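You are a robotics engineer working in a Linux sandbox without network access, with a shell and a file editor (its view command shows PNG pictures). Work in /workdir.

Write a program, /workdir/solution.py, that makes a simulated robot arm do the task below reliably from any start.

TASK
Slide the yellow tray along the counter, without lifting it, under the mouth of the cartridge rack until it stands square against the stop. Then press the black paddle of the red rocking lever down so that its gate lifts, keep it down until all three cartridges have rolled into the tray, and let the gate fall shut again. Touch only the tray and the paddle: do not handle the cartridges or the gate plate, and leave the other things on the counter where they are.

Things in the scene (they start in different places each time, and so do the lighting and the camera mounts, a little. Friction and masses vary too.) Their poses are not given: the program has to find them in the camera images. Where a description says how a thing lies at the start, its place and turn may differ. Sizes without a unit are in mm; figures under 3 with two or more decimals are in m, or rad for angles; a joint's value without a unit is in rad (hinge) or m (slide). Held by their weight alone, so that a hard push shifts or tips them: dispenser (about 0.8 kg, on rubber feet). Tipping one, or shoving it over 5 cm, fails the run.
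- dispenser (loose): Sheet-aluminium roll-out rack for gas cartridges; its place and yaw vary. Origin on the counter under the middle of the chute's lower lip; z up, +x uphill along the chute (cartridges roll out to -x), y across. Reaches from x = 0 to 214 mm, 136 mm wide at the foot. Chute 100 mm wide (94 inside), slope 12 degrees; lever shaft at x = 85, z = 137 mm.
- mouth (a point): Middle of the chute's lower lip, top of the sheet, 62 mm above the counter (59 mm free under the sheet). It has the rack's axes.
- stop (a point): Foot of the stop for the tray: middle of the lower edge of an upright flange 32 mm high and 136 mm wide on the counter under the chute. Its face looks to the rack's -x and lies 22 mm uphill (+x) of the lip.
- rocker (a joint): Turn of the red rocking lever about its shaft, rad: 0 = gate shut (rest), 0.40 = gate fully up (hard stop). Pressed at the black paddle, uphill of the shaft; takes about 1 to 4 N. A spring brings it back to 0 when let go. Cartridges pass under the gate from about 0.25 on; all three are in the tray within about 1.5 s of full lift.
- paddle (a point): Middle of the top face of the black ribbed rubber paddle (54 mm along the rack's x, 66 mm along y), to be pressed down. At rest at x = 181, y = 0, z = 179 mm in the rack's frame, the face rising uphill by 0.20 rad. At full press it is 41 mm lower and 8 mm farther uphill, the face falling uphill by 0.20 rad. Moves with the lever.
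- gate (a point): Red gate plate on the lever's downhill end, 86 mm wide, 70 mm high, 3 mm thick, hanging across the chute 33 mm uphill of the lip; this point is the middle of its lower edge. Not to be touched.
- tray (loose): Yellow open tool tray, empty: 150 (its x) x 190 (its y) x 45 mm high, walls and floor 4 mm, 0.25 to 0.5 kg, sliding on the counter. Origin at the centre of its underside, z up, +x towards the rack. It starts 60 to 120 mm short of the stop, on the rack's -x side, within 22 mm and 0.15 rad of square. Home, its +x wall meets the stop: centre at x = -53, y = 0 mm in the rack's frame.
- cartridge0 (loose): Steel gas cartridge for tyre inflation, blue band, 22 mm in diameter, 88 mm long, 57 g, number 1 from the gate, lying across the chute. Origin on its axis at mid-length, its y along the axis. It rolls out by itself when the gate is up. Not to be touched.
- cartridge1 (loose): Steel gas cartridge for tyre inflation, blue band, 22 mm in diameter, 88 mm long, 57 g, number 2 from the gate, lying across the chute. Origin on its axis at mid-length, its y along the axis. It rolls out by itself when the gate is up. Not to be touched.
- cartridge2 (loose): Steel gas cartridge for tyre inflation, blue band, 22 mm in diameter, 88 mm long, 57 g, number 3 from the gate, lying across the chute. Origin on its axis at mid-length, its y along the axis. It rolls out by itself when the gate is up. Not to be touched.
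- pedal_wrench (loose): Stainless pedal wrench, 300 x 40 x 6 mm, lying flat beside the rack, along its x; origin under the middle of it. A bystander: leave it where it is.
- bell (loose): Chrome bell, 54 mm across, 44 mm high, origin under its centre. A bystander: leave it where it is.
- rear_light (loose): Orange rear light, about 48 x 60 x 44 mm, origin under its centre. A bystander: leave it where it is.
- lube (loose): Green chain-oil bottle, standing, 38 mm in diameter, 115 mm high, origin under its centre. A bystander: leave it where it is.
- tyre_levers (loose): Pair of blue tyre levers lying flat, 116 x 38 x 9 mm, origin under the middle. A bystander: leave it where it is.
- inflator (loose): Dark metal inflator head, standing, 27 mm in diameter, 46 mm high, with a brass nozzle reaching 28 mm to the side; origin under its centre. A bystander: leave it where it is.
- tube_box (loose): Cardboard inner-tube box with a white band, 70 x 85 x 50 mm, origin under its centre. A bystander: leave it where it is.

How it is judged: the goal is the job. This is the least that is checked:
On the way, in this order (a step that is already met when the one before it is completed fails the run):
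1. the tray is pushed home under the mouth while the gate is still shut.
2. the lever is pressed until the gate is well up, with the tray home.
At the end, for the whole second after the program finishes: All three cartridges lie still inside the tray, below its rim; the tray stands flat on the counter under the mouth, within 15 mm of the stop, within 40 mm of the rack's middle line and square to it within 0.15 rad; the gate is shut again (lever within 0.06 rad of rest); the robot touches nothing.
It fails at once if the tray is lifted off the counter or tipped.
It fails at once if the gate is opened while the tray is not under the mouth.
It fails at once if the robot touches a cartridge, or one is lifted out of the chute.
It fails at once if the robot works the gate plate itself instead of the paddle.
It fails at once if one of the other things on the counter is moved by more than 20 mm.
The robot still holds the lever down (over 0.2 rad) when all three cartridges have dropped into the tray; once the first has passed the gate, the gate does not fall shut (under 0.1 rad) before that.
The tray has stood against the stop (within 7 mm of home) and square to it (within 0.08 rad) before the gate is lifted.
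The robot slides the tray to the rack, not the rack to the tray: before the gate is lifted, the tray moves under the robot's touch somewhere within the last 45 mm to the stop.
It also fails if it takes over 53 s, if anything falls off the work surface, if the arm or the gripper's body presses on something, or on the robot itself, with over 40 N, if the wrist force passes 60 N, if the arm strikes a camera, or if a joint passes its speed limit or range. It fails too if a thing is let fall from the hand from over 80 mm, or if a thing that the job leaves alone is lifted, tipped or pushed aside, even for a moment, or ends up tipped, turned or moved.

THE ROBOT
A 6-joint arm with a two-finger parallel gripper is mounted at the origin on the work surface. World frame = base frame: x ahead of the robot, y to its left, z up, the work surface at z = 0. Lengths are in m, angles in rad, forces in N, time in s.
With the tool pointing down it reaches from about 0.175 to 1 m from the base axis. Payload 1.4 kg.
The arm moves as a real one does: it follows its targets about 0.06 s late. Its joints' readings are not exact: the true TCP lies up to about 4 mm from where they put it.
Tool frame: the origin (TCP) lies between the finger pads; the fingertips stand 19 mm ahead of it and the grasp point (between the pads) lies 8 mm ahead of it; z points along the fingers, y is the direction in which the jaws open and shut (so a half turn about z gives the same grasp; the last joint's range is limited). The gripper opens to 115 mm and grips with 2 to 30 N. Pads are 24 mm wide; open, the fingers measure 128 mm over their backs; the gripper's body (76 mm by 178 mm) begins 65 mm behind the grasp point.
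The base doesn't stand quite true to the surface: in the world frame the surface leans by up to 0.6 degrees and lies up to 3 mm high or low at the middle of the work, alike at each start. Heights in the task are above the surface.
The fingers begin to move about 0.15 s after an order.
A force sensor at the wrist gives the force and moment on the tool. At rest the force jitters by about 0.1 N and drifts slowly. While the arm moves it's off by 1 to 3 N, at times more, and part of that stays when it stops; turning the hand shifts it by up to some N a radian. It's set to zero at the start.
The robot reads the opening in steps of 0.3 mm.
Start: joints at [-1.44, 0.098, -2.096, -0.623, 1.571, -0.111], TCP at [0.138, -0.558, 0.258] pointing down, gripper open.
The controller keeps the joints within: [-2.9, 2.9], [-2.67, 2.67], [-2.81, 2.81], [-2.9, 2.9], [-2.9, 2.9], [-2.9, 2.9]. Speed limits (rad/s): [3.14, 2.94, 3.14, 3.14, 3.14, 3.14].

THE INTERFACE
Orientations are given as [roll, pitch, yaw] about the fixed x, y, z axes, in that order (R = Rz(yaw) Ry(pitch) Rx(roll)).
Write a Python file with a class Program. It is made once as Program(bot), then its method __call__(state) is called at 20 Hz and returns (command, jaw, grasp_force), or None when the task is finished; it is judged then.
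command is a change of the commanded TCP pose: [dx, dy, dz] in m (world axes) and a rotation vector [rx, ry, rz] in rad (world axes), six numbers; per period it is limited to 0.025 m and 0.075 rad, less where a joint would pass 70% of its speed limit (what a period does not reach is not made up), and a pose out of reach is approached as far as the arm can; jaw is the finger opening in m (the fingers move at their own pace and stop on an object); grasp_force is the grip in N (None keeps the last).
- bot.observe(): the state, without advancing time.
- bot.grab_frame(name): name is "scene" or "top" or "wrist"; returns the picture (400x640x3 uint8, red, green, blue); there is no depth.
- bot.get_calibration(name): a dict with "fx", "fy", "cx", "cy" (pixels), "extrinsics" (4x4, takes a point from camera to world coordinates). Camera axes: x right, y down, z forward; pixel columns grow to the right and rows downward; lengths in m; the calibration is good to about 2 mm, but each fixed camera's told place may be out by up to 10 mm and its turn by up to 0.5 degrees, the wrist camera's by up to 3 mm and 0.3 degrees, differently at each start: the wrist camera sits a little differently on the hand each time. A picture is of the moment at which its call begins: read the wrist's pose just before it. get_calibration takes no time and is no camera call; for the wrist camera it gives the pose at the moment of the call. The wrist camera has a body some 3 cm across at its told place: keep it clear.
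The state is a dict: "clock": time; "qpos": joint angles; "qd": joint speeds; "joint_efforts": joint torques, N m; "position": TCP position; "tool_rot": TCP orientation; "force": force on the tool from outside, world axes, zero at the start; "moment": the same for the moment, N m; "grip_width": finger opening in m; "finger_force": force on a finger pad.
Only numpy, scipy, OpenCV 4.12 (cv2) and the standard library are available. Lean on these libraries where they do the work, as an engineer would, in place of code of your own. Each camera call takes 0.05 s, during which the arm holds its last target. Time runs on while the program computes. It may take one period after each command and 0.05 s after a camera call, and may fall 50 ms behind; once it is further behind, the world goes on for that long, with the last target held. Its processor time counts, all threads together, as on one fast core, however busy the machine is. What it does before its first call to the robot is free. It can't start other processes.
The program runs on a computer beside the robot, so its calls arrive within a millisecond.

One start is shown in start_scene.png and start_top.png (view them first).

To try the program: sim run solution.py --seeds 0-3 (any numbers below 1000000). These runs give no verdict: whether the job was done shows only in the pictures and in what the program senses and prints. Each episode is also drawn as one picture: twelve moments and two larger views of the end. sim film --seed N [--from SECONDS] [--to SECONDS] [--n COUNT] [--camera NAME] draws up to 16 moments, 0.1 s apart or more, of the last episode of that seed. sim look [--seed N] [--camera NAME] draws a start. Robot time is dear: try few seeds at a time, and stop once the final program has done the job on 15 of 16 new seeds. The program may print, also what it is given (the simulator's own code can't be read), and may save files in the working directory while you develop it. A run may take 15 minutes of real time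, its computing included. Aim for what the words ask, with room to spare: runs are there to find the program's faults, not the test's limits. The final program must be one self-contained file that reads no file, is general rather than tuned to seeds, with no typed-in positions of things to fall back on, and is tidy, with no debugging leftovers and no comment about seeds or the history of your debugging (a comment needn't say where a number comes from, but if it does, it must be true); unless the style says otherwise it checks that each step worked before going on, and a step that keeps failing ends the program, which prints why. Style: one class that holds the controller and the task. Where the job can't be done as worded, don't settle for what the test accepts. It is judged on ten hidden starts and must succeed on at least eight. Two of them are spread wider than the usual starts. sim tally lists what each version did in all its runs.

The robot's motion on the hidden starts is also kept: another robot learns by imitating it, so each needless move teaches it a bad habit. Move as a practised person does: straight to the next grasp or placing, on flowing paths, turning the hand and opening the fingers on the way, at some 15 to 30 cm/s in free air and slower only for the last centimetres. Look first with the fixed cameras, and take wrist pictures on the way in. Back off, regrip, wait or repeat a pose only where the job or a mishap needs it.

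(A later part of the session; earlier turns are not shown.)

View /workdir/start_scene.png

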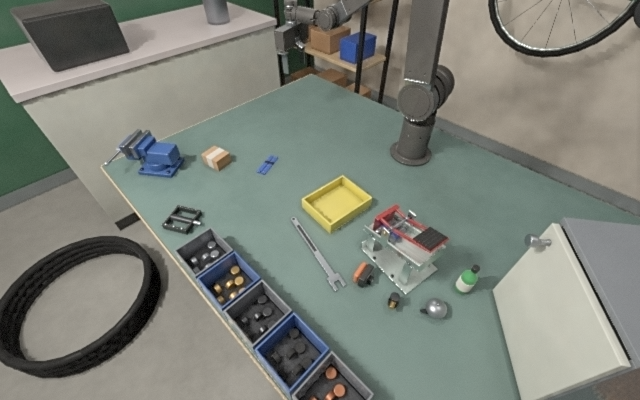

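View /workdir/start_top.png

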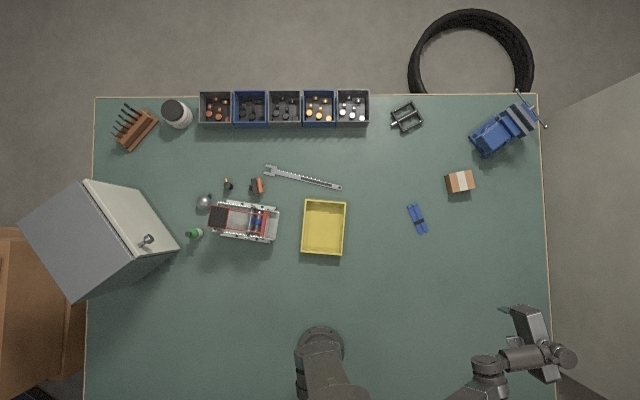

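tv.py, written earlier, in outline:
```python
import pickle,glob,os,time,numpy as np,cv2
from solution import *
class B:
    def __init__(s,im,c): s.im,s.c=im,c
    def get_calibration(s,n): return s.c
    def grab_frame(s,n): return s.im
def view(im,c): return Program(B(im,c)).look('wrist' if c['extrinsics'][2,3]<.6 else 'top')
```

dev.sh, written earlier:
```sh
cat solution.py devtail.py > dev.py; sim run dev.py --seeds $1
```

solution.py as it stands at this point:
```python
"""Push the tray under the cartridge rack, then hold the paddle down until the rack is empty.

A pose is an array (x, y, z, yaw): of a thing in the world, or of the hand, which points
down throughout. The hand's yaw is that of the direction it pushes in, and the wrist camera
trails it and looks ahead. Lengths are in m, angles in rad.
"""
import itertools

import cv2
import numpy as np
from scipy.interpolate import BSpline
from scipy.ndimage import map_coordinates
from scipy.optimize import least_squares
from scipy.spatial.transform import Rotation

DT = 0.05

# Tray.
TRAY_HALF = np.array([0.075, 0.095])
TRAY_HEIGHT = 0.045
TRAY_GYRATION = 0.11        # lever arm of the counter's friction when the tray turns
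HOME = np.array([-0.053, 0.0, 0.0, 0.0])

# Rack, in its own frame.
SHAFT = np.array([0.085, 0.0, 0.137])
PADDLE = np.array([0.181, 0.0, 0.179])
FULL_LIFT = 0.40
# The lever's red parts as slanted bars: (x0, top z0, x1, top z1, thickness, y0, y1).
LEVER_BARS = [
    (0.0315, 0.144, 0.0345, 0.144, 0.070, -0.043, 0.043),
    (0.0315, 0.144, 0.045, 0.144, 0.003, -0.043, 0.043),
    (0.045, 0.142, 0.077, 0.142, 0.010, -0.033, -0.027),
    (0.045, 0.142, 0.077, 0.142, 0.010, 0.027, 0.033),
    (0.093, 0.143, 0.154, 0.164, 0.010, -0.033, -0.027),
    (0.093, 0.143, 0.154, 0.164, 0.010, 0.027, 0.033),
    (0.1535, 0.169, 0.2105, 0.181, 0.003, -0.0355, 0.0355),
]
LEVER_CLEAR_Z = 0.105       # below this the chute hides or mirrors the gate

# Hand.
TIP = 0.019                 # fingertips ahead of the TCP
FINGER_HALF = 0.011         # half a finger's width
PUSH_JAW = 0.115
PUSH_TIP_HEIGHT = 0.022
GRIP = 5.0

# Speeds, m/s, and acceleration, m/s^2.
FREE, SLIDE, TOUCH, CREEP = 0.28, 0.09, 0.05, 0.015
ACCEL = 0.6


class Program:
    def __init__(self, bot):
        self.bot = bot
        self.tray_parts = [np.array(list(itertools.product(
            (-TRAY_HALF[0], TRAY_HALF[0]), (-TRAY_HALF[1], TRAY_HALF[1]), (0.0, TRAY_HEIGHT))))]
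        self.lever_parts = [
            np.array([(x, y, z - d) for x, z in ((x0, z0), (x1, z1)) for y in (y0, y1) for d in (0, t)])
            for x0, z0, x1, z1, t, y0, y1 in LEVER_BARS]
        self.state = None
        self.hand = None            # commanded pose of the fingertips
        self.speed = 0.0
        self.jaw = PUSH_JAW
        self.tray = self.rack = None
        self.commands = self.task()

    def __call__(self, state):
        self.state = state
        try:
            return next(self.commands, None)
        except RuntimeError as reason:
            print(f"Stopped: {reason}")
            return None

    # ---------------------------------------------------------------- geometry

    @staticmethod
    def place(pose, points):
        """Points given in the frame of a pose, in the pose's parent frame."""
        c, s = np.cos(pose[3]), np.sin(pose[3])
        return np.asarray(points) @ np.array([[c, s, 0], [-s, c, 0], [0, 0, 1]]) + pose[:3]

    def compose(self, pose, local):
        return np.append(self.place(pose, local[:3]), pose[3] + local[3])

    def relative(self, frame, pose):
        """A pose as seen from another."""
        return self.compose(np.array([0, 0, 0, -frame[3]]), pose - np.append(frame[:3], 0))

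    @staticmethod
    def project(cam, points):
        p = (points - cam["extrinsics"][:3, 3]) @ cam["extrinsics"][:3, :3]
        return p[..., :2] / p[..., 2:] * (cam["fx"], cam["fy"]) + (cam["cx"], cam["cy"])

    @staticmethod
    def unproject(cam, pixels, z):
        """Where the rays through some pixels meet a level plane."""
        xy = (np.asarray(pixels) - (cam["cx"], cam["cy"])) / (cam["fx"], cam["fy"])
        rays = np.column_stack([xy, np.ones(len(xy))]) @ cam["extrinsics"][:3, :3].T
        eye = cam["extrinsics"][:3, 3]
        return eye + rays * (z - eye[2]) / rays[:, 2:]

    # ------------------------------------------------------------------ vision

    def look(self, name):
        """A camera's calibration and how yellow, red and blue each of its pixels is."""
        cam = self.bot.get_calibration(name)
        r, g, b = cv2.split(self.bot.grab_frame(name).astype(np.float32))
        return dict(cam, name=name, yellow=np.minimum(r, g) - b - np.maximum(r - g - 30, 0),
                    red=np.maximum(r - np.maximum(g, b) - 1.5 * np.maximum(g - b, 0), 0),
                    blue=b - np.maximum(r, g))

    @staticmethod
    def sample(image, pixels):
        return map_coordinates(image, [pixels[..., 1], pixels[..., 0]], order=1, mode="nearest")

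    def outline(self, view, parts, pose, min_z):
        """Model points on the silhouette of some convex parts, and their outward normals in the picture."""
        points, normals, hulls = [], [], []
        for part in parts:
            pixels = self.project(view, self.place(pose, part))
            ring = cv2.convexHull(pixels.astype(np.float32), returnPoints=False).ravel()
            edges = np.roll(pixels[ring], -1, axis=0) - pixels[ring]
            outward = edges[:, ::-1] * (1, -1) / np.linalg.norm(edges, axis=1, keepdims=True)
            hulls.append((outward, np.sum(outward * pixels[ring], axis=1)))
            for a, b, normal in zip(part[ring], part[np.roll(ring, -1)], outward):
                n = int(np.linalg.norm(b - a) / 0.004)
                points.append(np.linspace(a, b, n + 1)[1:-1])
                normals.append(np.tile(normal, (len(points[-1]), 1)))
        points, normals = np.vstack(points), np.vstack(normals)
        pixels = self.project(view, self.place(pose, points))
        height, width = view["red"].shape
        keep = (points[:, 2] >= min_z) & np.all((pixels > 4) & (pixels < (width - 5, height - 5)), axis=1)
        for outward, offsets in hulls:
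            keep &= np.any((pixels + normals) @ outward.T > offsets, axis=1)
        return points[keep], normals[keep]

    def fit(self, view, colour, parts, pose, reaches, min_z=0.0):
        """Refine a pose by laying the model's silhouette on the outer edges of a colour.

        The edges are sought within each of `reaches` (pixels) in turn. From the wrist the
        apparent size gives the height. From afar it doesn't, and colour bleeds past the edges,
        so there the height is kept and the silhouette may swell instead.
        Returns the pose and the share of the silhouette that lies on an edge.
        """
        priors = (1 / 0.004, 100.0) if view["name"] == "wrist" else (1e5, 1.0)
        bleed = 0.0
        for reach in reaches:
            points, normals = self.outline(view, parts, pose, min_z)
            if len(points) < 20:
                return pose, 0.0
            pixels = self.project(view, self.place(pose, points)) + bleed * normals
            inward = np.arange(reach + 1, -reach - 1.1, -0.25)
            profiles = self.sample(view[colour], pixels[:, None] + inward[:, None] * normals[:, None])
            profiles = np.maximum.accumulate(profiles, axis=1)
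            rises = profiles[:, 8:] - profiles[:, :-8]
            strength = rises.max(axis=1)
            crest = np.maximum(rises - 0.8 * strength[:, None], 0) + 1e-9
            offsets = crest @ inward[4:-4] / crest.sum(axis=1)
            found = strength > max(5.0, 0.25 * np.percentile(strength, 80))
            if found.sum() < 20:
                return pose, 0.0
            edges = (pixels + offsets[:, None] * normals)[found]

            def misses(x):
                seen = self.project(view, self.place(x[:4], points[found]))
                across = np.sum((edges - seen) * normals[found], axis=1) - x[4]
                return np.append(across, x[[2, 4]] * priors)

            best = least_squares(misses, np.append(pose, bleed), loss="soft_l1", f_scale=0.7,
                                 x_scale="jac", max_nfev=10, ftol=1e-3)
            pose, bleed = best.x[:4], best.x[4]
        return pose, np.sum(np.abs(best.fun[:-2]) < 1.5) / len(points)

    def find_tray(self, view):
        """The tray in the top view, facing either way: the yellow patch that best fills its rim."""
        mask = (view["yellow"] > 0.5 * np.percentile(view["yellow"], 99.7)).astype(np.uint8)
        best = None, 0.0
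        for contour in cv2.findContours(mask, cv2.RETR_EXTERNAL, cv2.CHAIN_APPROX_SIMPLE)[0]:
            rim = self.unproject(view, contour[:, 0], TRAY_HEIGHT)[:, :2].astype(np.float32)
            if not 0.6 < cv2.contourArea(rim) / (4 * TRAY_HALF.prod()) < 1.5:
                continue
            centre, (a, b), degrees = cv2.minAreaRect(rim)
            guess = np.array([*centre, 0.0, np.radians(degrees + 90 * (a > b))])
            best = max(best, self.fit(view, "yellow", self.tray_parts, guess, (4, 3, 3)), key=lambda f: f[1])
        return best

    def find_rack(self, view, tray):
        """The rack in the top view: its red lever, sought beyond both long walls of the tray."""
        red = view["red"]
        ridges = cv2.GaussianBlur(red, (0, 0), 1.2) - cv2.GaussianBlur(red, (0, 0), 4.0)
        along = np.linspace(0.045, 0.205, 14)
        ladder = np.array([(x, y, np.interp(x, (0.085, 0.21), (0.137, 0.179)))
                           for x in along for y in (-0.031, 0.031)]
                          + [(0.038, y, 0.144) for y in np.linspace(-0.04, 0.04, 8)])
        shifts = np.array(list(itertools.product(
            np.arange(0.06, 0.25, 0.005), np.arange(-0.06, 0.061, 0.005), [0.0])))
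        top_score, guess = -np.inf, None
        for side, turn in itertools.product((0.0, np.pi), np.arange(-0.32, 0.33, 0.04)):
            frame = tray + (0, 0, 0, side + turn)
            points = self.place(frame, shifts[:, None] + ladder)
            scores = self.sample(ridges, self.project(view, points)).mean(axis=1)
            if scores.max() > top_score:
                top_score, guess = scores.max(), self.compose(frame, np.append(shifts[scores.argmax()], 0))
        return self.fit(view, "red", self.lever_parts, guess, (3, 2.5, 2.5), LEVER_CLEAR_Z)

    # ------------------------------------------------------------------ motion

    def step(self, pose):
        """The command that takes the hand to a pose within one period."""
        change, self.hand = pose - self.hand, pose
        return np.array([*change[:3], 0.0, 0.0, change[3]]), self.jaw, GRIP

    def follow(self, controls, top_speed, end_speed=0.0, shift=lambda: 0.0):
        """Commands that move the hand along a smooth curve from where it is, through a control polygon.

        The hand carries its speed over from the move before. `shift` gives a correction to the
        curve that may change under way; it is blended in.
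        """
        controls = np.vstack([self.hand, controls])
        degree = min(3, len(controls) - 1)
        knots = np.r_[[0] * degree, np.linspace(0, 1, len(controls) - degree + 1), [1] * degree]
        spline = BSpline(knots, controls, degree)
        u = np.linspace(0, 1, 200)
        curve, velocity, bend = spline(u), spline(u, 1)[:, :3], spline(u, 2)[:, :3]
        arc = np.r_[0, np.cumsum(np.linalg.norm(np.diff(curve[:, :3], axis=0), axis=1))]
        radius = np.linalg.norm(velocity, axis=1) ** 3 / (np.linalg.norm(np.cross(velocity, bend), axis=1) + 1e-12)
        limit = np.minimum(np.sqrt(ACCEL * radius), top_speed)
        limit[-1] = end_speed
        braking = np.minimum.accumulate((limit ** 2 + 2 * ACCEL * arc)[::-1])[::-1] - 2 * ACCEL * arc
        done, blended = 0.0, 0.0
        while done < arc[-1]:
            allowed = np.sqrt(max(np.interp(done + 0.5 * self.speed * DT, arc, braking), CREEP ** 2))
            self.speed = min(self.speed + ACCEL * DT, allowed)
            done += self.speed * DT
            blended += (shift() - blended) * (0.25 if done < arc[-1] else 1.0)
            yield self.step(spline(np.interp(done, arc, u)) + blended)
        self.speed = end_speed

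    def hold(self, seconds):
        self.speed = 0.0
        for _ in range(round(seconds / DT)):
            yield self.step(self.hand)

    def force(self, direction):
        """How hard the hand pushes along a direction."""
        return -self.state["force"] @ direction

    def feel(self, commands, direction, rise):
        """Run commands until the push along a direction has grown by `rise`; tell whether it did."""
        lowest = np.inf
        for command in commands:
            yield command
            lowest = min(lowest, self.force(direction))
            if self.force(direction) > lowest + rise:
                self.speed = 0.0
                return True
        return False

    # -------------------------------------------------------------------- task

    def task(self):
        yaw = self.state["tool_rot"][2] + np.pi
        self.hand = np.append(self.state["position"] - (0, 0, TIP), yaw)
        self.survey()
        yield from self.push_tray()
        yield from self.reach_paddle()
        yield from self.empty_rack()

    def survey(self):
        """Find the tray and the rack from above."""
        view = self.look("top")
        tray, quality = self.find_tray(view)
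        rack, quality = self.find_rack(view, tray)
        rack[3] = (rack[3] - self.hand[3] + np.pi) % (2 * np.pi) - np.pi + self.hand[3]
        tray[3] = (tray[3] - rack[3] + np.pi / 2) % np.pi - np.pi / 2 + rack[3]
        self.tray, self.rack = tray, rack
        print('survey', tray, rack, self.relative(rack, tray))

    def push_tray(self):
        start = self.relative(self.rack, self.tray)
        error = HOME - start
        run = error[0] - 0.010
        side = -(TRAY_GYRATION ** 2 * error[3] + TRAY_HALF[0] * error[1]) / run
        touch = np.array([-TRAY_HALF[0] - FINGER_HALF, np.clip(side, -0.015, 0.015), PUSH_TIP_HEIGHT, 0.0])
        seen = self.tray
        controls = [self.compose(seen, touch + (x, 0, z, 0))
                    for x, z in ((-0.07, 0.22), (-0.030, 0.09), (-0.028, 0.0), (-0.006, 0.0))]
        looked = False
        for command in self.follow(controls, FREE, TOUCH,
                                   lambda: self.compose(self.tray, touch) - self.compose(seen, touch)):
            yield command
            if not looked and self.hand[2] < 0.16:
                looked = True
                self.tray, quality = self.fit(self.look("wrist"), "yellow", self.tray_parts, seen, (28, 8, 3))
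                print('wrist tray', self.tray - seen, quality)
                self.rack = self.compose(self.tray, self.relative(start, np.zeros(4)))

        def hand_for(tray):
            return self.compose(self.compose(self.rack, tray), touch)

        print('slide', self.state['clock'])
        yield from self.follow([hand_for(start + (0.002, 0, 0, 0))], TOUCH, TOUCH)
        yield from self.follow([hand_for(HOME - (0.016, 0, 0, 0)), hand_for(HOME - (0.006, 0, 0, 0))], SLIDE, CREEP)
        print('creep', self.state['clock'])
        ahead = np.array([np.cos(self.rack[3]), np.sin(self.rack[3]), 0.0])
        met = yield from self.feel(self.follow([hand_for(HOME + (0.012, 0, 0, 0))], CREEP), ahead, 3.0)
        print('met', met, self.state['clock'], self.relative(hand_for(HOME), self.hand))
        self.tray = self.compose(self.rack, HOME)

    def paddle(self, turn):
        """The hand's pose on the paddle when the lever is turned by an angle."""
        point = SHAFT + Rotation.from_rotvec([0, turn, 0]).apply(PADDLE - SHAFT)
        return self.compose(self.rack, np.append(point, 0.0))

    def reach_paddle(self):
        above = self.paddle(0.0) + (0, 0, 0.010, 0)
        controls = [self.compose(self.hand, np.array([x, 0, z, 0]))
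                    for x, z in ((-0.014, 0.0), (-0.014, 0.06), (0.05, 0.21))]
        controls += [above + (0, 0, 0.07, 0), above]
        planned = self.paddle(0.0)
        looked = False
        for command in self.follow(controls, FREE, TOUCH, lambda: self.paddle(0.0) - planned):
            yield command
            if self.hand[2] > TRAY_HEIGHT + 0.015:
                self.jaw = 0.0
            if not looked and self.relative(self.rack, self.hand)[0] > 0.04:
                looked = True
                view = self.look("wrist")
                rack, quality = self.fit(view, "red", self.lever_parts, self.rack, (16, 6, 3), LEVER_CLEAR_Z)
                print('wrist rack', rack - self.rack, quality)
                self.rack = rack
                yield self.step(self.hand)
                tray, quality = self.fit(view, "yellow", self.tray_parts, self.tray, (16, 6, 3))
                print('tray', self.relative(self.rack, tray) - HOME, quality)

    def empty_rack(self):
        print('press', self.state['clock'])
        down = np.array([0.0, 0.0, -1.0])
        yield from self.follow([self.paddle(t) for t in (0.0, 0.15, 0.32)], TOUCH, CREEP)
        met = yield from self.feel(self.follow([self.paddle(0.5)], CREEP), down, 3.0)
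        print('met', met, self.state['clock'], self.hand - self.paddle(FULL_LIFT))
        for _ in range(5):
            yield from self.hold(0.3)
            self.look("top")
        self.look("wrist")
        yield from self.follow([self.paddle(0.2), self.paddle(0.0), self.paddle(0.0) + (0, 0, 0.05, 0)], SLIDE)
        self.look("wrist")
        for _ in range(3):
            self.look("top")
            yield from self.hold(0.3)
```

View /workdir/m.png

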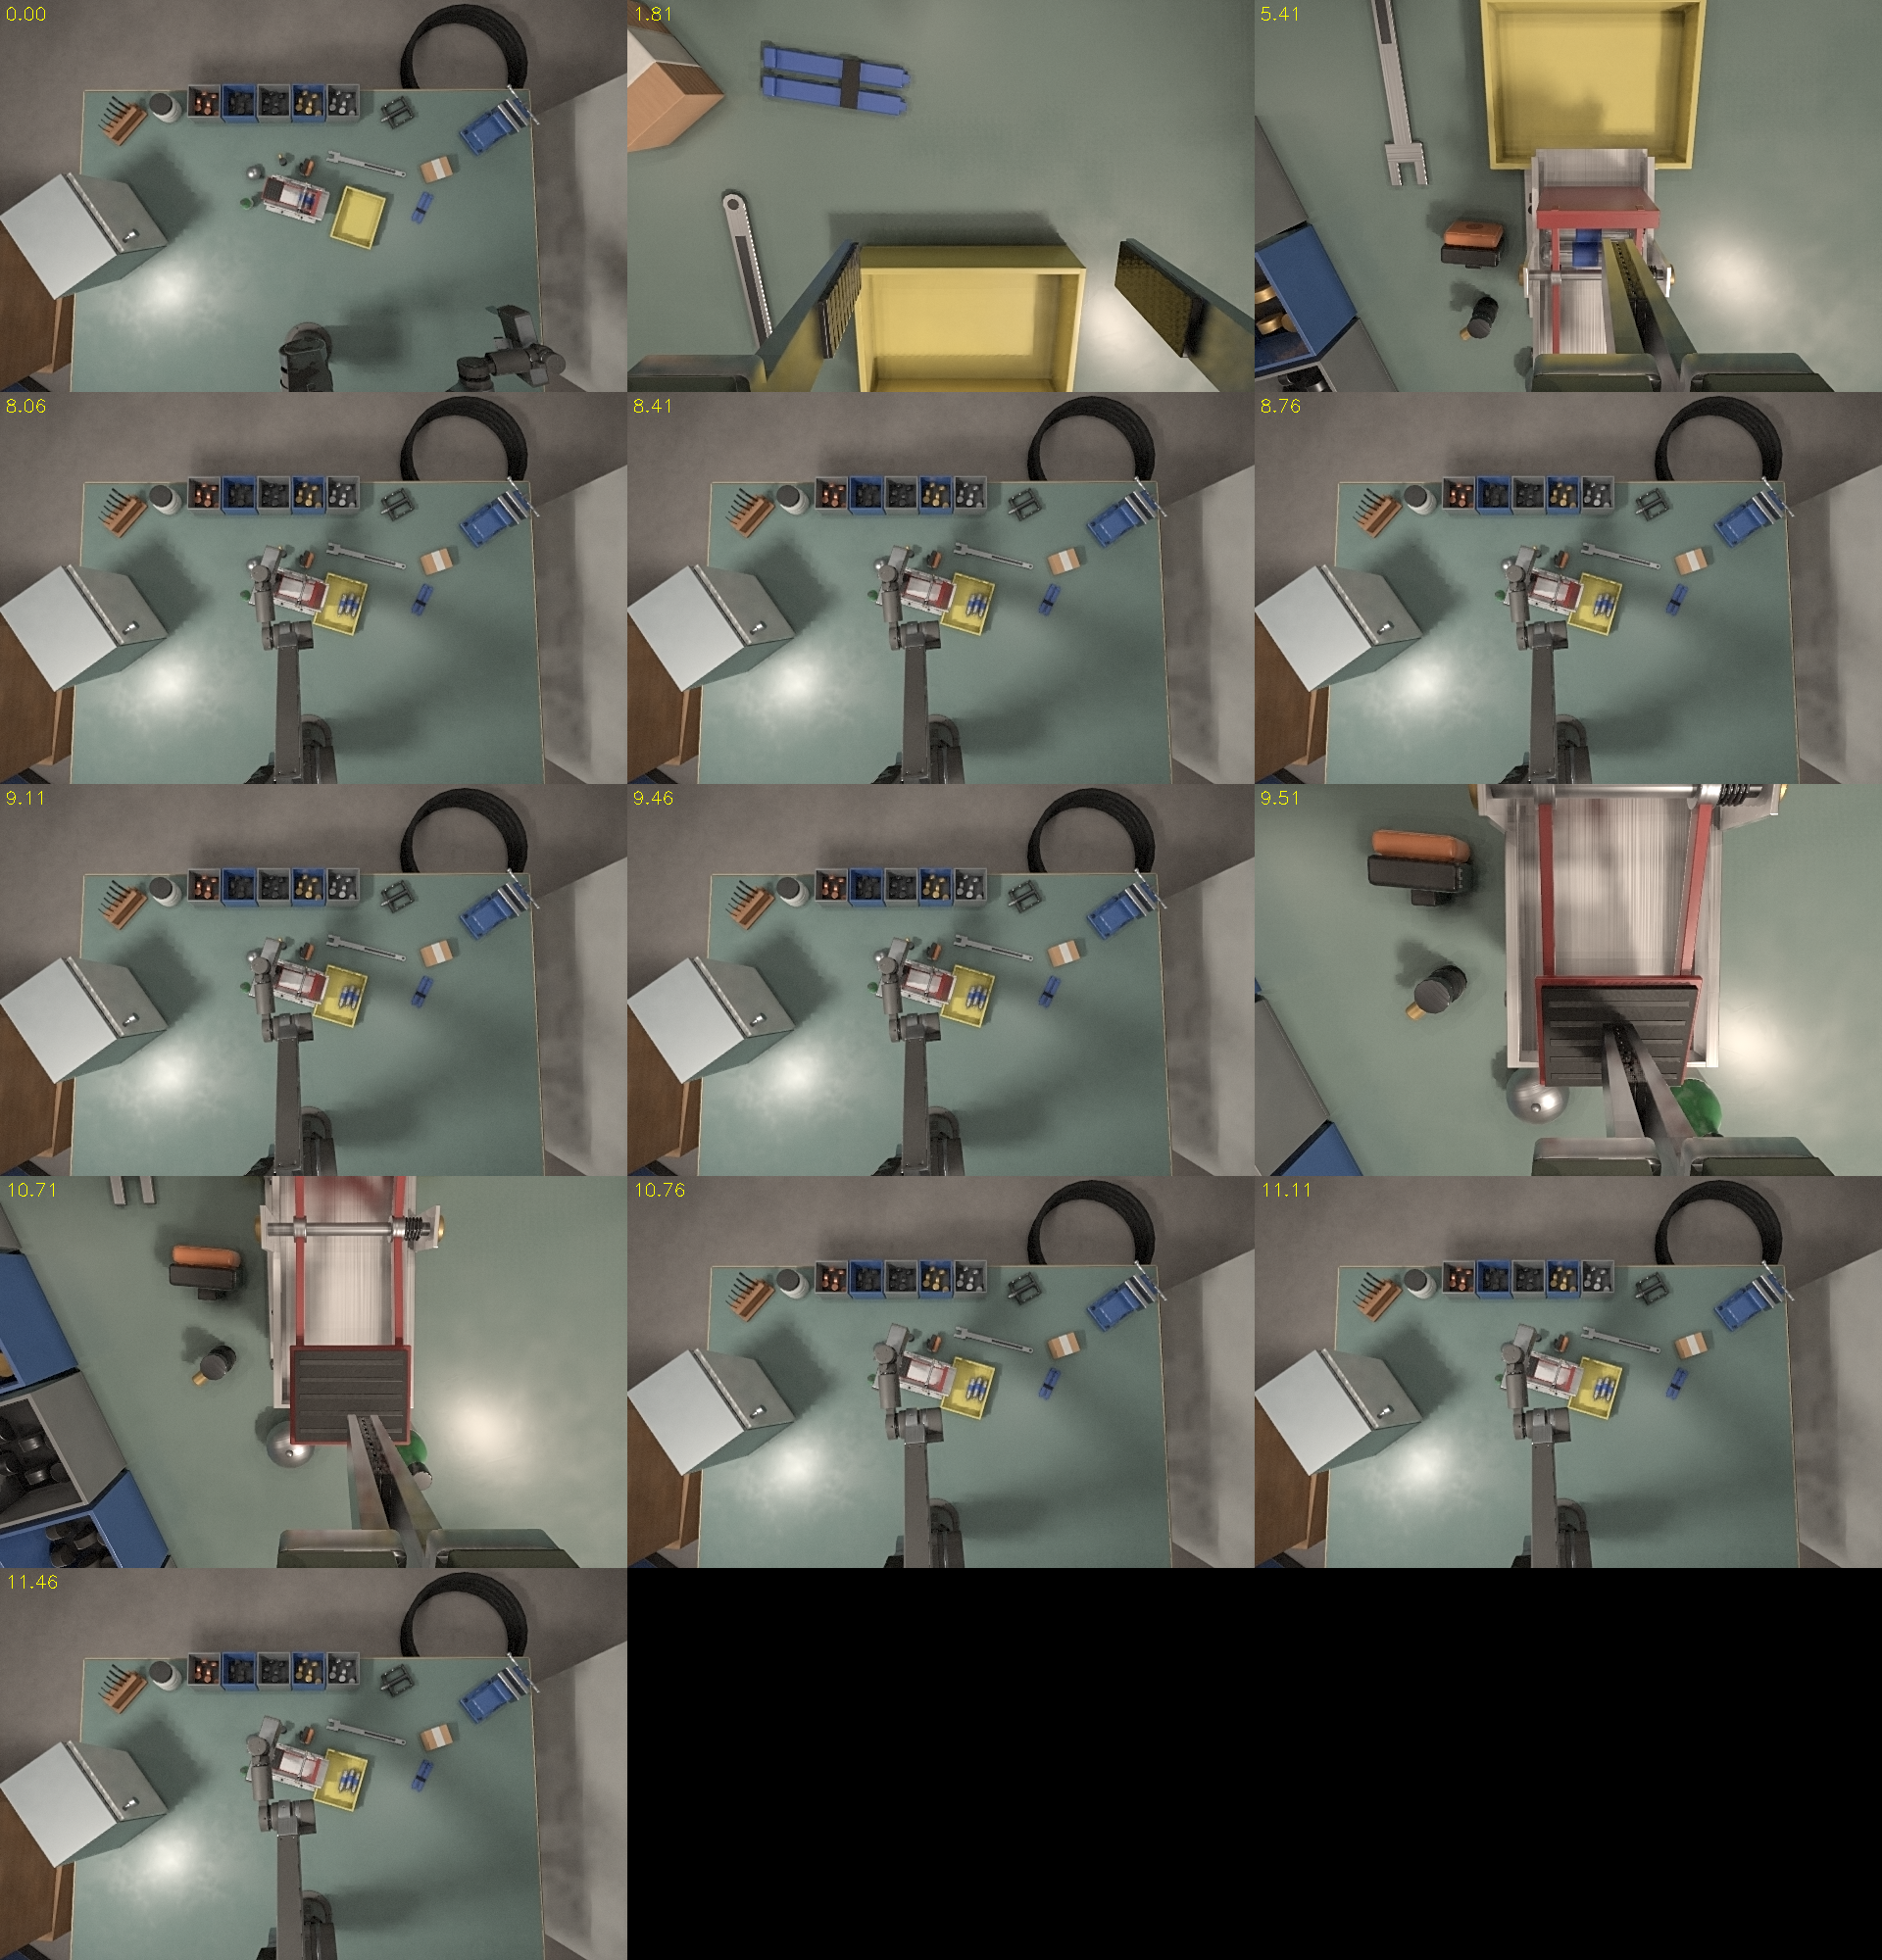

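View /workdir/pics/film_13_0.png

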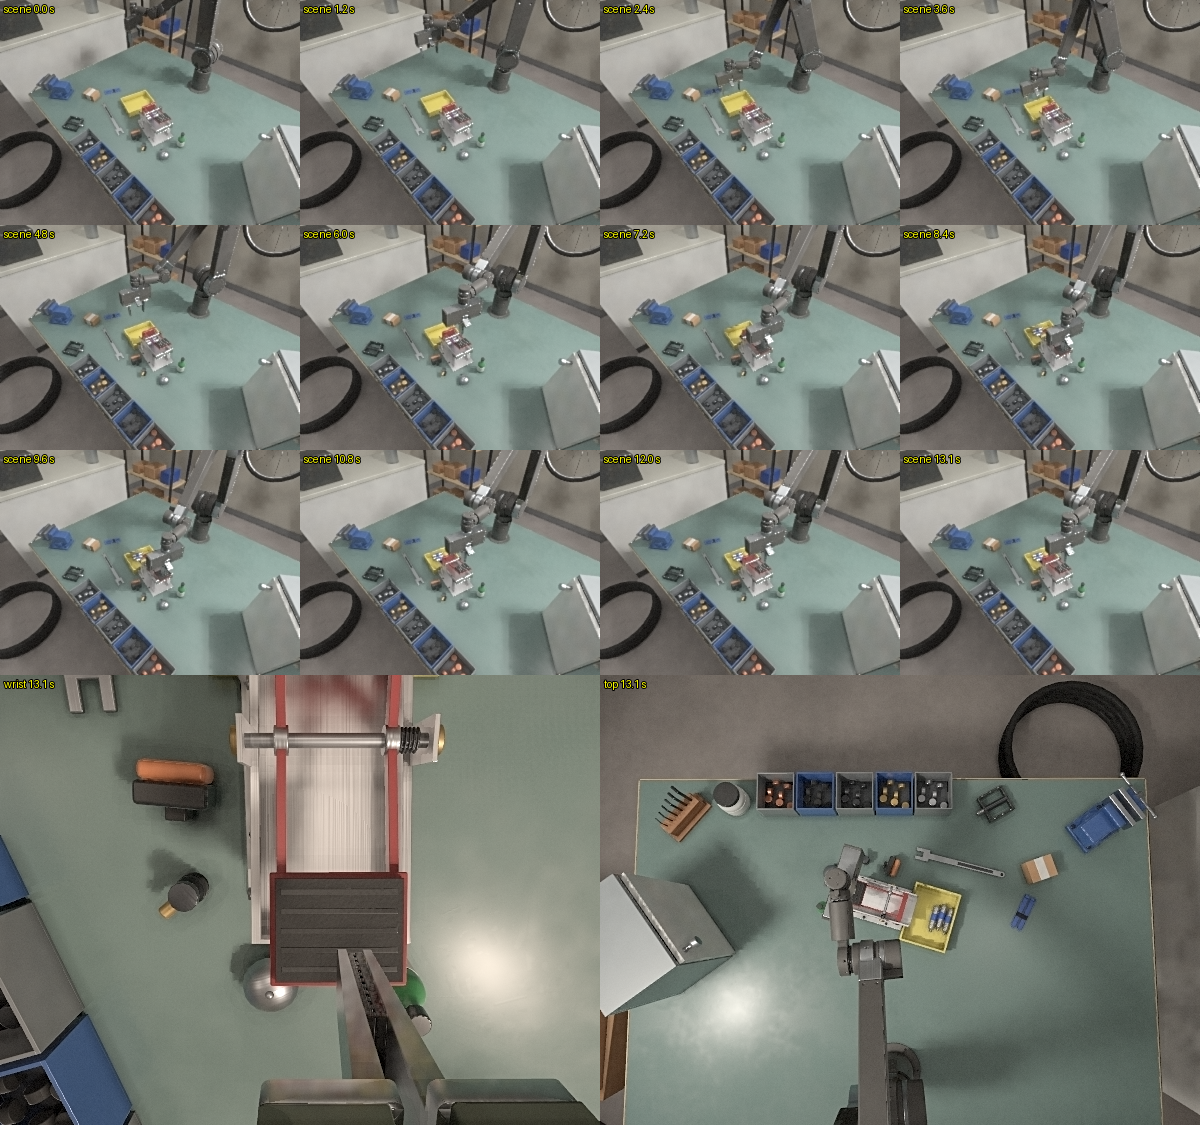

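```bash
cd /workdir; python3 - <<'E'
import pickle,glob,os,cv2,numpy as np
from tv import *
log,pics=pickle.load(open(sorted(glob.glob('d/r_*'),key=os.path.getmtime)[-1],'rb'))
R=[]
for i in (0,3,4,10):
    n,im,c,t=pics[i];v=view(im,c);s=np.s_[160:260,250:410]
    a=np.hstack([im[s][...,::-1],np.dstack([(v['blue'][s]*2+128)]*3),np.dstack([(v['yellow'][s]*2+40)]*3)]).clip(0,255).astype('u1')
    R.append(cv2.resize(a,None,fx=3.5,fy=3.5,interpolation=cv2.INTER_CUBIC))
cv2.imwrite('m.png',np.vstack(R))
E
```

View /workdir/m.png

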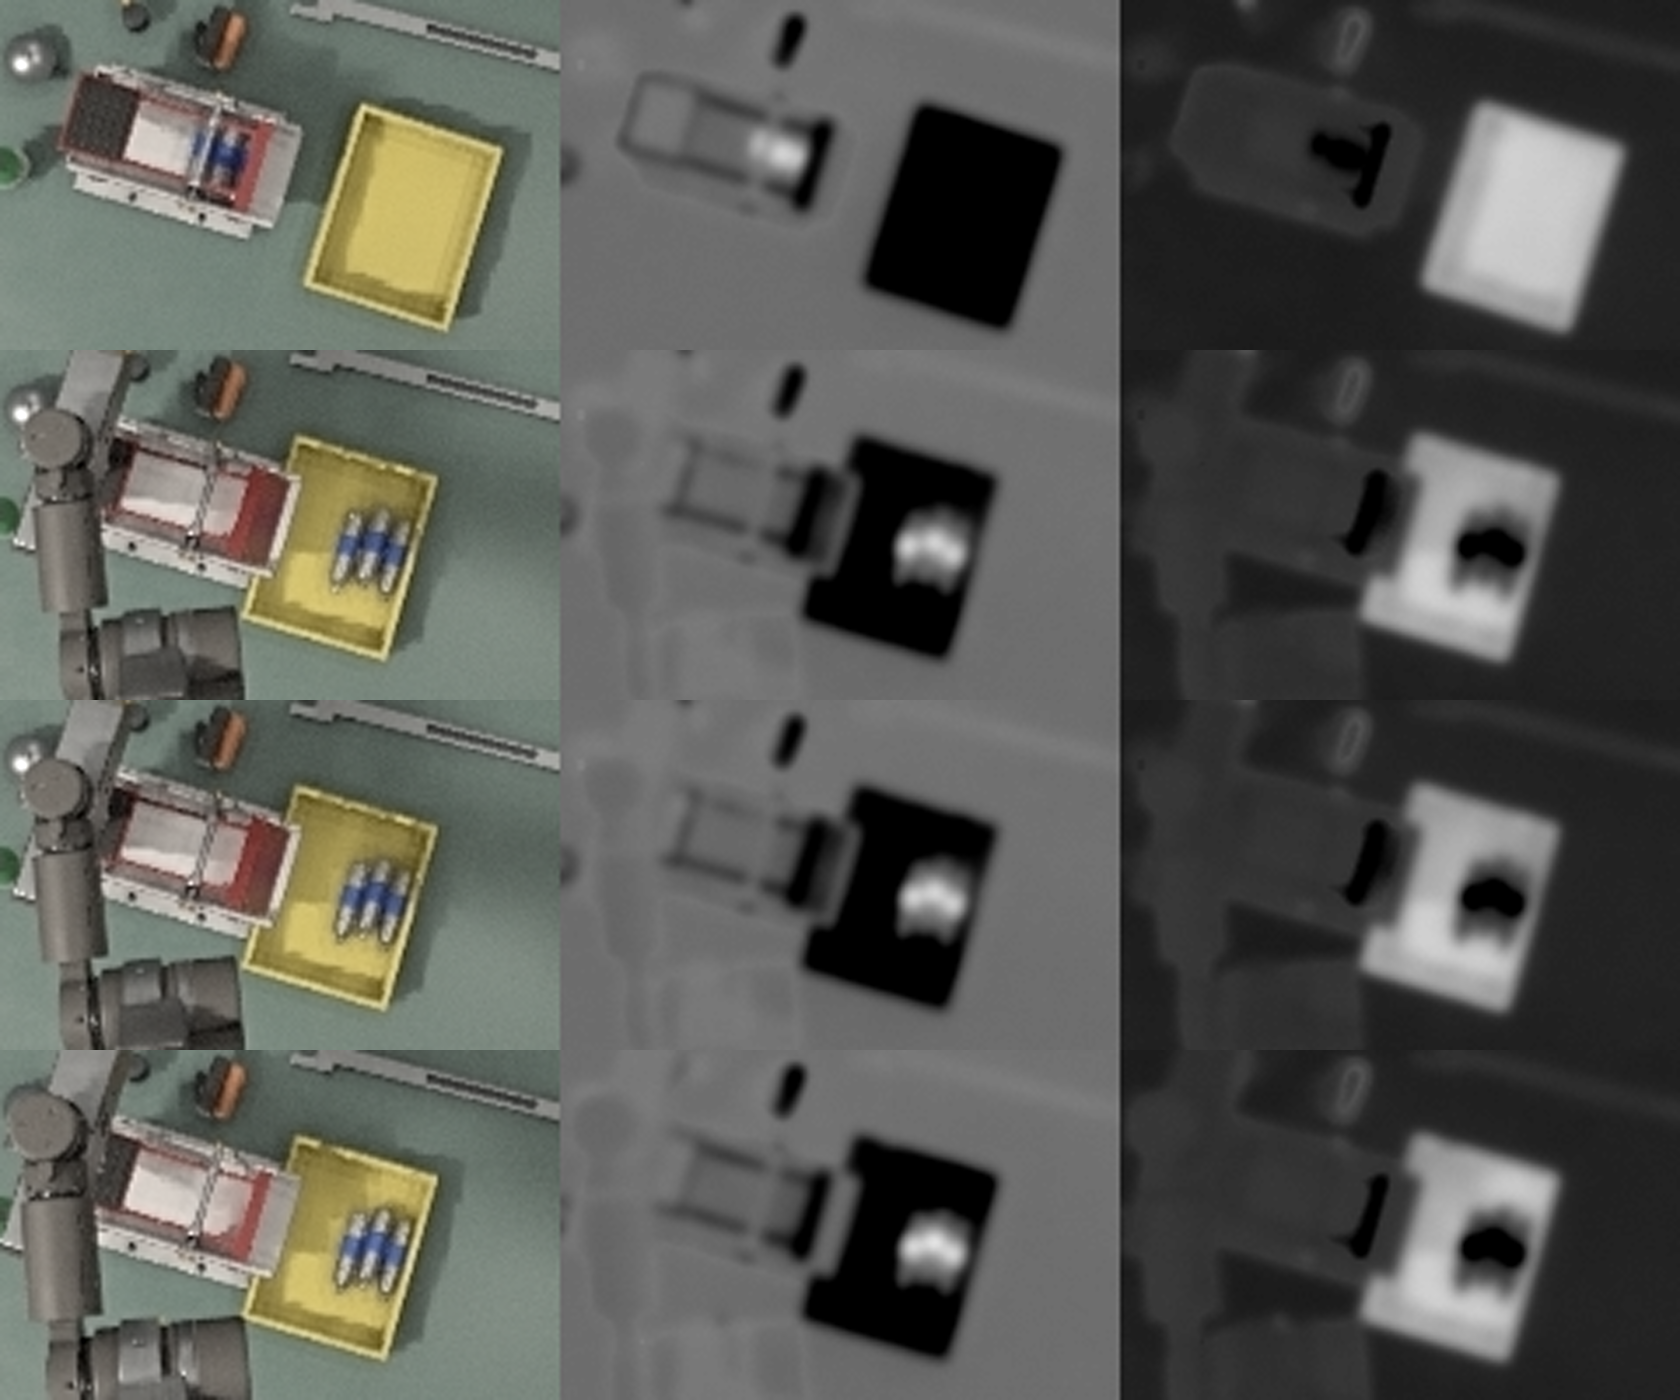

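```bash
cd /workdir; python3 - <<'E'
s=open('solution.py').read()
s=s[:s.index('    # ------------------------------------------------------------------ motion')]
s=s.replace('''import itertools
''','''import itertools
''').replace('''A pose is an array (x, y, z, yaw): of a thing in the world, or of the hand, which points
down throughout. The hand's yaw is that of the direction it pushes in, and the wrist camera
trails it and looks ahead. Lengths are in m, angles in rad.''','''A pose is an array (x, y, z, yaw): of a thing, or of the fingertips. The hand points down
throughout; its yaw is the direction it pushes in, with the wrist camera trailing and looking
ahead. Lengths are in m, angles in rad, forces in N.''')
s=s.replace('''DT = 0.05
''','''DT = 0.05
TRIES = 3
''')
s=s.replace('''HOME = np.array([-0.053, 0.0, 0.0, 0.0])
''','''HOME = np.array([-0.053, 0.0, 0.0, 0.0])            # in the rack's frame
HOME_SLACK = np.array([0.005, 0.030, np.inf, 0.05])
''')
s=s.replace('''hides or mirrors the gate
''','''hides or mirrors the gate
BAND_AREA = 0.022 ** 2      # a cartridge's blue band, from above
''')
s=s.replace('''FREE, SLIDE, TOUCH, CREEP = 0.28, 0.09, 0.05, 0.015
ACCEL = 0.6
''','''FREE, SLIDE, TOUCH, CREEP = 0.28, 0.10, 0.06, 0.015
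ACCEL = 0.6

# Share of a silhouette that must lie on edges for a fit to be believed.
TRAY_FIT, LEVER_FIT = 0.45, 0.30
''')
s=s.replace('''        self.jaw = PUSH_JAW
        self.tray = self.rack = None
''','''        self.stride = 1.0           # periods' worth of path covered by each command
        self.jaw = PUSH_JAW
        self.tray = self.rack = None
        self.rack_from_top = None   # the rack as the top camera's own calibration places it
''')
s+='''
    def cartridges(self):
        """From above: the blue seen in the chute and in the tray, in bands, and its middle in the tray."""
        view, cell = self.look("top"), 0.003

        def blue_cells(xs, ys, z):
            grid = np.array(list(itertools.product(np.arange(*xs, cell), np.arange(*ys, cell), [z])))
            return grid[self.sample(view["blue"], self.project(view, self.place(self.rack_from_top, grid))) > 15]

        chute = blue_cells((0.0, 0.12), (-0.04, 0.04), 0.095)
        tray = blue_cells((HOME[0] - TRAY_HALF[0], -0.005), (-TRAY_HALF[1], TRAY_HALF[1]), 0.02)
        middle = tray.mean(axis=0) if len(tray) else np.zeros(3)
        return len(chute) * cell ** 2 / BAND_AREA, len(tray) * cell ** 2 / BAND_AREA, middle

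    # ------------------------------------------------------------------ motion

    def step(self, pose):
        """The command that takes the hand to a pose within one period."""
        change, self.hand = pose - self.hand, pose
        return np.array([*change[:3], 0.0, 0.0, change[3]]), self.jaw, GRIP

    def hold(self, seconds):
        self.speed = 0.0
        for _ in range(round(seconds / DT)):
            yield self.step(self.hand)

    def follow(self, controls, pace, shift=lambda: 0.0):
        """Commands that move the hand from where it is along a B-spline with these control poses.

        `pace` maps distances still to go to top speeds. The hand keeps its speed from the move
        before, and hands it on less than a step from the end. `shift` gives a correction to the
        curve that may change under way.
        """
        controls = np.vstack([self.hand, controls])
        degree = min(3, len(controls) - 1)
        knots = np.r_[[0] * degree, np.linspace(0, 1, len(controls) - degree + 1), [1] * degree]
        spline = BSpline(knots, controls, degree)
        u = np.linspace(0, 1, 300)
        arc = np.r_[0, np.cumsum(np.linalg.norm(np.diff(spline(u)[:, :3], axis=0), axis=1))]
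        distances, speeds = zip(*sorted(pace.items()))
        done, blended = 0.0, 0.0
        while True:
            self.speed = min(self.speed + ACCEL * DT, np.interp(arc[-1] - done, distances, speeds))
            done += self.speed * DT * self.stride
            if done > arc[-1]:
                return
            blended += 0.25 * (shift() - blended)
            yield self.step(spline(np.interp(done, arc, u)) + blended)

    def glance(self, move):
        """Take a wrist picture during a move; longer steps around it make up for the period it costs."""
        self.stride = 1.5
        yield from itertools.islice(move, 1)
        view = self.look("wrist")
        yield from itertools.islice(move, 1)
        self.stride = 1.0
        return view

    def until_stopped(self, move, direction):
        """Run a move until something holds the hand back along a direction; tell whether it did."""
        forces = []
        for command in move:
            yield command
            forces.append(-self.state["force"] @ direction)
            if forces[-1] - np.median(forces) > (2.5 if self.speed < 2 * CREEP else 7.0):
                self.speed = 0.0
                return True
        return False

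    # -------------------------------------------------------------------- task

    def task(self):
        self.hand = np.append(self.state["position"] - (0, 0, TIP), self.state["tool_rot"][2] + np.pi)
        self.survey()
        for _ in range(TRIES):
            touch = yield from self.reach_tray()
            yield from self.push_tray(touch)
            if (yield from self.reach_paddle()):
                break
        else:
            raise RuntimeError("the tray does not stand square against the stop")
        for _ in range(TRIES):
            yield from self.press_paddle()
            middle = yield from self.await_cartridges()
            yield from self.release_paddle()
            if (yield from self.rack_is_empty_and_shut(middle)):
                return
        raise RuntimeError("a cartridge stays in the chute, or the gate does not shut")

    def survey(self):
        """Find the tray and the rack with the top camera."""
        for _ in range(TRIES):
            view = self.look("top")
            tray, quality = self.find_tray(view)
            if quality < TRAY_FIT:
                continue
            rack, quality = self.find_rack(view, tray)
            if quality < LEVER_FIT:
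                continue
            # Of the equivalent yaws, take the one in the middle of the last joint's range.
            bearing = np.arctan2(rack[1], rack[0])
            rack[3] = (rack[3] - bearing) % (2 * np.pi) + bearing
            tray[3] = (tray[3] - rack[3] + np.pi / 2) % np.pi - np.pi / 2 + rack[3]
            self.tray, self.rack, self.rack_from_top = tray, rack, rack
            return
        raise RuntimeError("the top camera does not show the tray and the rack")

    def steering(self):
        """The tray's pose in the rack's frame, and the shift and turn to give it within a run."""
        start = self.relative(self.rack, self.tray)
        run = max(HOME[0] - start[0] - 0.010, 0.005)
        return start, np.clip(-start[1], -0.6 * run, 0.6 * run), -start[3], run

    def reach_tray(self):
        """Bring the open fingers down behind the tray. Returns their pushing pose in its frame."""
        start, shift, turn, run = self.steering()
        # Centre the fingers on the line of force that steers the tray, so that both keep touching it.
        side = -(TRAY_GYRATION ** 2 * turn + TRAY_HALF[0] * shift) / run
        touch = np.array([-TRAY_HALF[0] - FINGER_HALF, np.clip(side, -0.015, 0.015), PUSH_TIP_HEIGHT, 0.0])
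        planned = self.compose(self.tray, touch)
        controls = [self.compose(planned, np.array([x, 0, z, 0]))
                    for x, z in ((-0.07, 0.22), (-0.032, 0.09), (-0.030, 0.0), (-0.005, 0.0))]
        self.jaw = PUSH_JAW
        move = self.follow(controls, {0.01: TOUCH, 0.12: FREE}, lambda: self.compose(self.tray, touch) - planned)
        yield from self.until_below(move, 0.18)
        for _ in range(TRIES):
            view = yield from self.glance(move)
            tray, quality = self.fit(view, "yellow", self.tray_parts, self.tray, (36, 12, 4, 3))
            if quality >= TRAY_FIT:
                break
        else:
            raise RuntimeError("the wrist camera does not show the tray")
        # The top camera's error is common to both things, so the rack moves with the tray.
        self.tray, self.rack = tray, self.compose(tray, self.relative(start, np.zeros(4)))
        yield from move
        return touch

    def until_below(self, move, height):
        for command in move:
            yield command
            if self.hand[2] < height:
                return

    def push_tray(self, touch):
        """Slide the tray onto the rack's middle line, square it, and creep on until the stop is felt."""
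        start, shift, turn, run = self.steering()
        overrun = 0.012
        controls = []
        for x in np.linspace(0.0, max(HOME[0] - start[0], 0.0) + overrun, 12):
            share = min(x / run, 1.0)
            tray = self.compose(self.rack, start + (x, share * shift, 0, share * turn))
            controls.append(self.compose(tray, touch))
        move = self.follow(controls, {overrun + 0.005: CREEP, overrun + 0.035: SLIDE})
        yield from self.until_stopped(move, np.array([np.cos(self.rack[3]), np.sin(self.rack[3]), 0.0]))
        self.tray = self.compose(self.hand, -touch)

    def paddle(self, turn, above=0.0):
        """The fingertips' pose on the paddle when the lever is turned by an angle."""
        point = SHAFT + Rotation.from_rotvec([0, turn, 0]).apply(PADDLE - SHAFT) + (0, 0, above)
        return self.compose(self.rack, np.append(point, 0.0))

    def reach_paddle(self):
        """Swing over the rack to the paddle, shutting the fingers. Gives up if the tray is not home."""
        planned = self.paddle(0.0)
        controls = [self.compose(self.hand, np.array([x, 0, z, 0]))
                    for x, z in ((-0.016, 0.0), (-0.016, 0.06), (0.05, 0.21))]
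        controls += [self.paddle(0.0, 0.075), self.paddle(0.0, 0.008)]
        self.speed = 0.0
        move = self.follow(controls, {0.0: TOUCH, 0.11: FREE}, lambda: self.paddle(0.0) - planned)
        for command in move:
            yield command
            if self.hand[2] > TRAY_HEIGHT + 0.015:
                self.jaw = 0.0
            if self.relative(self.rack, self.hand)[0] > 0.01:
                break
        for _ in range(TRIES):
            view = yield from self.glance(move)
            rack, rack_quality = self.fit(view, "red", self.lever_parts, self.rack, (16, 6, 3), LEVER_CLEAR_Z)
            yield from itertools.islice(move, 1)
            tray, tray_quality = self.fit(view, "yellow", self.tray_parts, self.tray, (24, 8, 3))
            if rack_quality >= LEVER_FIT and tray_quality >= TRAY_FIT:
                break
        else:
            raise RuntimeError("the wrist camera does not show the rack and the tray")
        self.rack, self.tray = rack, tray
        if np.any(np.abs(self.relative(rack, tray) - HOME) > HOME_SLACK):
            yield from self.hold(0.2)
            return False
        yield from move
        return True

    def press_paddle(self):
        """Follow the paddle's arc down until the lever's hard stop is felt, and take the load off it."""
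        overrun = 0.010
        controls = [self.paddle(turn) for turn in np.linspace(0.0, FULL_LIFT, 5)] + [self.paddle(FULL_LIFT, -overrun)]
        move = self.follow(controls, {overrun + 0.007: CREEP, overrun + 0.025: TOUCH})
        if not (yield from self.until_stopped(move, np.array([0.0, 0.0, -1.0]))):
            yield from self.release_paddle()
            raise RuntimeError("the lever's hard stop was not felt")
        yield self.step(self.hand + (0, 0, 0.0015, 0))

    def await_cartridges(self):
        """Keep the gate up until all three lie in the tray, or the chute has long been clear."""
        began = self.state["clock"]
        while True:
            yield from self.hold(0.25)
            in_chute, in_tray, middle = self.cartridges()
            waited = self.state["clock"] - began
            if waited > 5.0 or in_chute < 0.2 and waited > (0.5 if in_tray > 2.5 else 2.0):
                return middle

    def release_paddle(self):
        """Let the paddle rise under the fingers, and lift them clear."""
        controls = [self.paddle(FULL_LIFT / 2), self.paddle(0.0), self.paddle(0.0, 0.04)]
        yield from self.follow(controls, {0.0: CREEP, 0.025: SLIDE})
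        yield from self.hold(DT)

    def rack_is_empty_and_shut(self, middle):
        """Check the lever and the chute, once the cartridges have stopped rolling in the tray."""
        lever, quality = self.fit(self.look("wrist"), "red", self.lever_parts, self.rack, (8, 4, 3), LEVER_CLEAR_Z)
        shut = quality >= LEVER_FIT and lever[2] > self.rack[2] - 0.006
        for _ in range(12):
            before = middle
            in_chute, in_tray, middle = self.cartridges()
            if np.linalg.norm(middle - before) < 0.001:
                break
            yield from self.hold(0.4)
        if shut and in_chute < 0.2 and in_tray < 2.0:
            print("The chute is empty, but the top camera does not show all three cartridges in the tray.")
        return shut and in_chute < 0.2
'''
open('solution.py','w').write(s)
s=open('devtail.py').read()
s+='''    def fit(s,view,colour,parts,pose,*a):
        r=super().fit(view,colour,parts,pose,*a)
        if view['name']=='wrist': print('%.2f'%s.state['clock'],colour,r[0]-pose,'q %.2f'%r[1],'z %.4f'%r[0][2])
        return r
    def survey(s):
        super().survey(); print('survey',s.rack,s.relative(s.rack,s.tray))
    def cartridges(s):
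        r=super().cartridges(); print('%.2f cart %.2f %.2f'%(s.state['clock'],*r[:2]),r[2]); return r
    def until_stopped(s,m,d):
        r=yield from super().until_stopped(m,d); print('%.2f'%s.state['clock'],'met',r,s.relative(s.rack,s.hand),s.state['force']); return r
    def reach_paddle(s):
        r=yield from super().reach_paddle(); print('HOME',r,s.relative(s.rack,s.tray)-HOME); return r
'''
open('devtail.py','w').write(s)
E
sh dev.sh 4-7
```

```text
seed 4: stopped at 3.25 s: the force at the wrist passed 60 N (3.25 s)
  peaks (forces smoothed over 0.04 s; joint_speed as a share of its limit): {'wrist_N': 73.11, 'joint_speed': 0.49}
  printed:
    survey [ 0.5241  0.1631 -0.      1.3097] [-0.1113  0.0194  0.      0.038 ]
    2.40 yellow [ 0.0011  0.0107 -0.0227  0.0151] q 0.64 z -0.0227
seed 5: ran (14.08 s, 0.13 s of it while the program computed)
  peaks (forces smoothed over 0.04 s; joint_speed as a share of its limit): {'wrist_N': 7.35, 'joint_speed': 0.3}
  printed:
    survey [ 0.5324  0.1973 -0.      1.44  ] [-0.1476  0.0019  0.     -0.1359]
    2.58 yellow [ 0.001  -0.0041  0.0048  0.0082] q 0.92 z 0.0048
    5.58 met True [-0.1329 -0.015   0.022  -0.    ] [-1.3066 -5.4513  3.148 ]
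    6.98 red [-0.0002  0.0054 -0.0033  0.0001] q 0.43 z 0.0015
    7.03 yellow [ 0.0001 -0.0016  0.0013 -0.0015] q 0.82 z 0.0061
    HOME True [-0.0008 -0.0012  0.0046 -0.0016]
    8.98 met True [ 0.1894  0.      0.1424 -0.    ] [-1.1865 -1.347   5.1181]
    9.28 cart 0.00 2.34 [-0.088 -0.005  0.02 ]
    9.58 cart 0.00 2.34 [-0.088 -0.005  0.02 ]
    9.88 cart 0.00 2.34 [-0.088 -0.005  0.02 ]
    10.18 cart 0.00 2.34 [-0.088 -0.005  0.02 ]
    10.48 cart 0.00 2.34 [-0.088 -0.005  0.02 ]
    10.78 cart 0.00 2.34 [-0.088 -0.005  0.02 ]
    11.08 cart 0.00 2.34 [-0.088 -0.005  0.02 ]
    12.23 red [-0.0007 -0.0021  0.005  -0.0044] q 0.57 z 0.0064
    12.23 cart 0.00 3.18 [-0.0891 -0.0049  0.02  ]
    12.73 cart 0.00 3.22 [-0.0891 -0.0049  0.02  ]
seed 6: ran (18.15 s, 0.15 s of it while the program computed)
  peaks (forces smoothed over 0.04 s; joint_speed as a share of its limit): {'wrist_N': 7.42, 'joint_speed': 0.37}
  printed:
    survey [ 0.4454 -0.034  -0.      1.4889] [-0.1739 -0.0156  0.     -0.0074]
    1.90 yellow [0.0057 0.0278 0.0083 0.0014] q 0.87 z 0.0083
    4.20 met True [-0.1474 -0.0117  0.022  -0.0002] [ 0.1378 -4.5644  0.7028]
    5.65 red [-0.0006 -0.0068 -0.0037 -0.0029] q 0.56 z 0.0046
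    5.70 yellow [ 0.0003 -0.0192  0.0006  0.001 ] q 0.82 z 0.0089
    HOME False [-0.0206 -0.0025  0.0043  0.0037]
    7.35 yellow [-0.0005  0.0179 -0.0008  0.0012] q 1.00 z 0.0082
    9.85 met False [-0.1275 -0.0133  0.0263 -0.    ] [-0.4319 -4.4385 -0.4531]
    11.25 red [0.0013 0.0138 0.0005 0.0011] q 0.50 z 0.0043
    11.30 yellow [0.0021 0.001  0.0003 0.0017] q 0.82 z 0.0085
    HOME True [-0.0012 -0.0018  0.0041  0.0006]
    13.45 met True [ 0.1896 -0.      0.1391  0.    ] [-1.1556 -0.1736  4.8059]
    13.75 cart 0.00 1.67 [-0.0324 -0.0007  0.02  ]
    14.05 cart 0.00 1.65 [-0.0323 -0.0007  0.02  ]
    14.35 cart 0.00 1.69 [-0.0328 -0.0006  0.02  ]
    14.65 cart 0.00 1.69 [-0.0328 -0.0006  0.02  ]
    14.95 cart 0.00 1.67 [-0.033  -0.0005  0.02  ]
    15.25 cart 0.00 1.67 [-0.033  -0.0005  0.02  ]
    15.55 cart 0.00 1.69 [-0.0328 -0.0006  0.02  ]
    16.75 red [ 0.0003 -0.002   0.0042 -0.0014] q 0.70 z 0.0085
    16.75 cart 0.00 1.62 [-0.0327 -0.0011  0.02  ]
    The chute is empty, but the top camera does not show all three cartridges in the tray.
seed 7: ran (16.15 s)
  peaks (forces smoothed over 0.04 s; joint_speed as a share of its limit): {'wrist_N': 7.6, 'joint_speed': 0.38}
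  printed:
    survey [ 0.4993  0.0166 -0.      1.4266] [-0.1108  0.0163  0.      0.1311]
    2.00 yellow [ 0.0019  0.0232  0.0095 -0.0021] q 0.76 z 0.0095
    3.70 met True [-0.1476  0.0151  0.022   0.003 ] [-1.9692 -4.9438 -0.0227]
    5.15 red [ 0.0057 -0.0075 -0.0063  0.0008] q 0.45 z 0.0032
    5.20 yellow [-0.0016 -0.0187 -0.0011  0.0066] q 0.82 z 0.0084
    HOME False [-0.0207  0.006   0.0052  0.0087]
    6.85 yellow [ 0.0006  0.0176 -0.0004 -0.0006] q 0.89 z 0.0080
    9.35 met False [-0.1276  0.015   0.0272 -0.    ] [-0.8969 -5.7441  1.7725]
    10.75 red [ 0.0061  0.0123  0.0011 -0.0078] q 0.46 z 0.0039
    10.80 yellow [ 0.0017  0.0012 -0.0003  0.0035] q 0.82 z 0.0077
    HOME True [-0.0003  0.0023  0.0038  0.0113]
    12.95 met True [ 0.1896 -0.      0.1392  0.    ] [-1.3781 -0.0739  5.4221]
    13.25 cart 0.00 3.16 [-0.041  -0.0037  0.02  ]
    13.55 cart 0.00 3.16 [-0.0408 -0.0037  0.02  ]
    14.75 red [ 0.001  -0.0022  0.0039  0.0094] q 0.65 z 0.0078
    14.75 cart 0.00 3.18 [-0.0409 -0.0038  0.02  ]
seed 4 drawn, picture: /workdir/pics/film_17_4.png
seed 5 drawn, picture: /workdir/pics/film_17_5.png
seed 6 drawn, picture: /workdir/pics/film_17_6.png
seed 7 drawn, picture: /workdir/pics/film_17_7.png
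4 run
```

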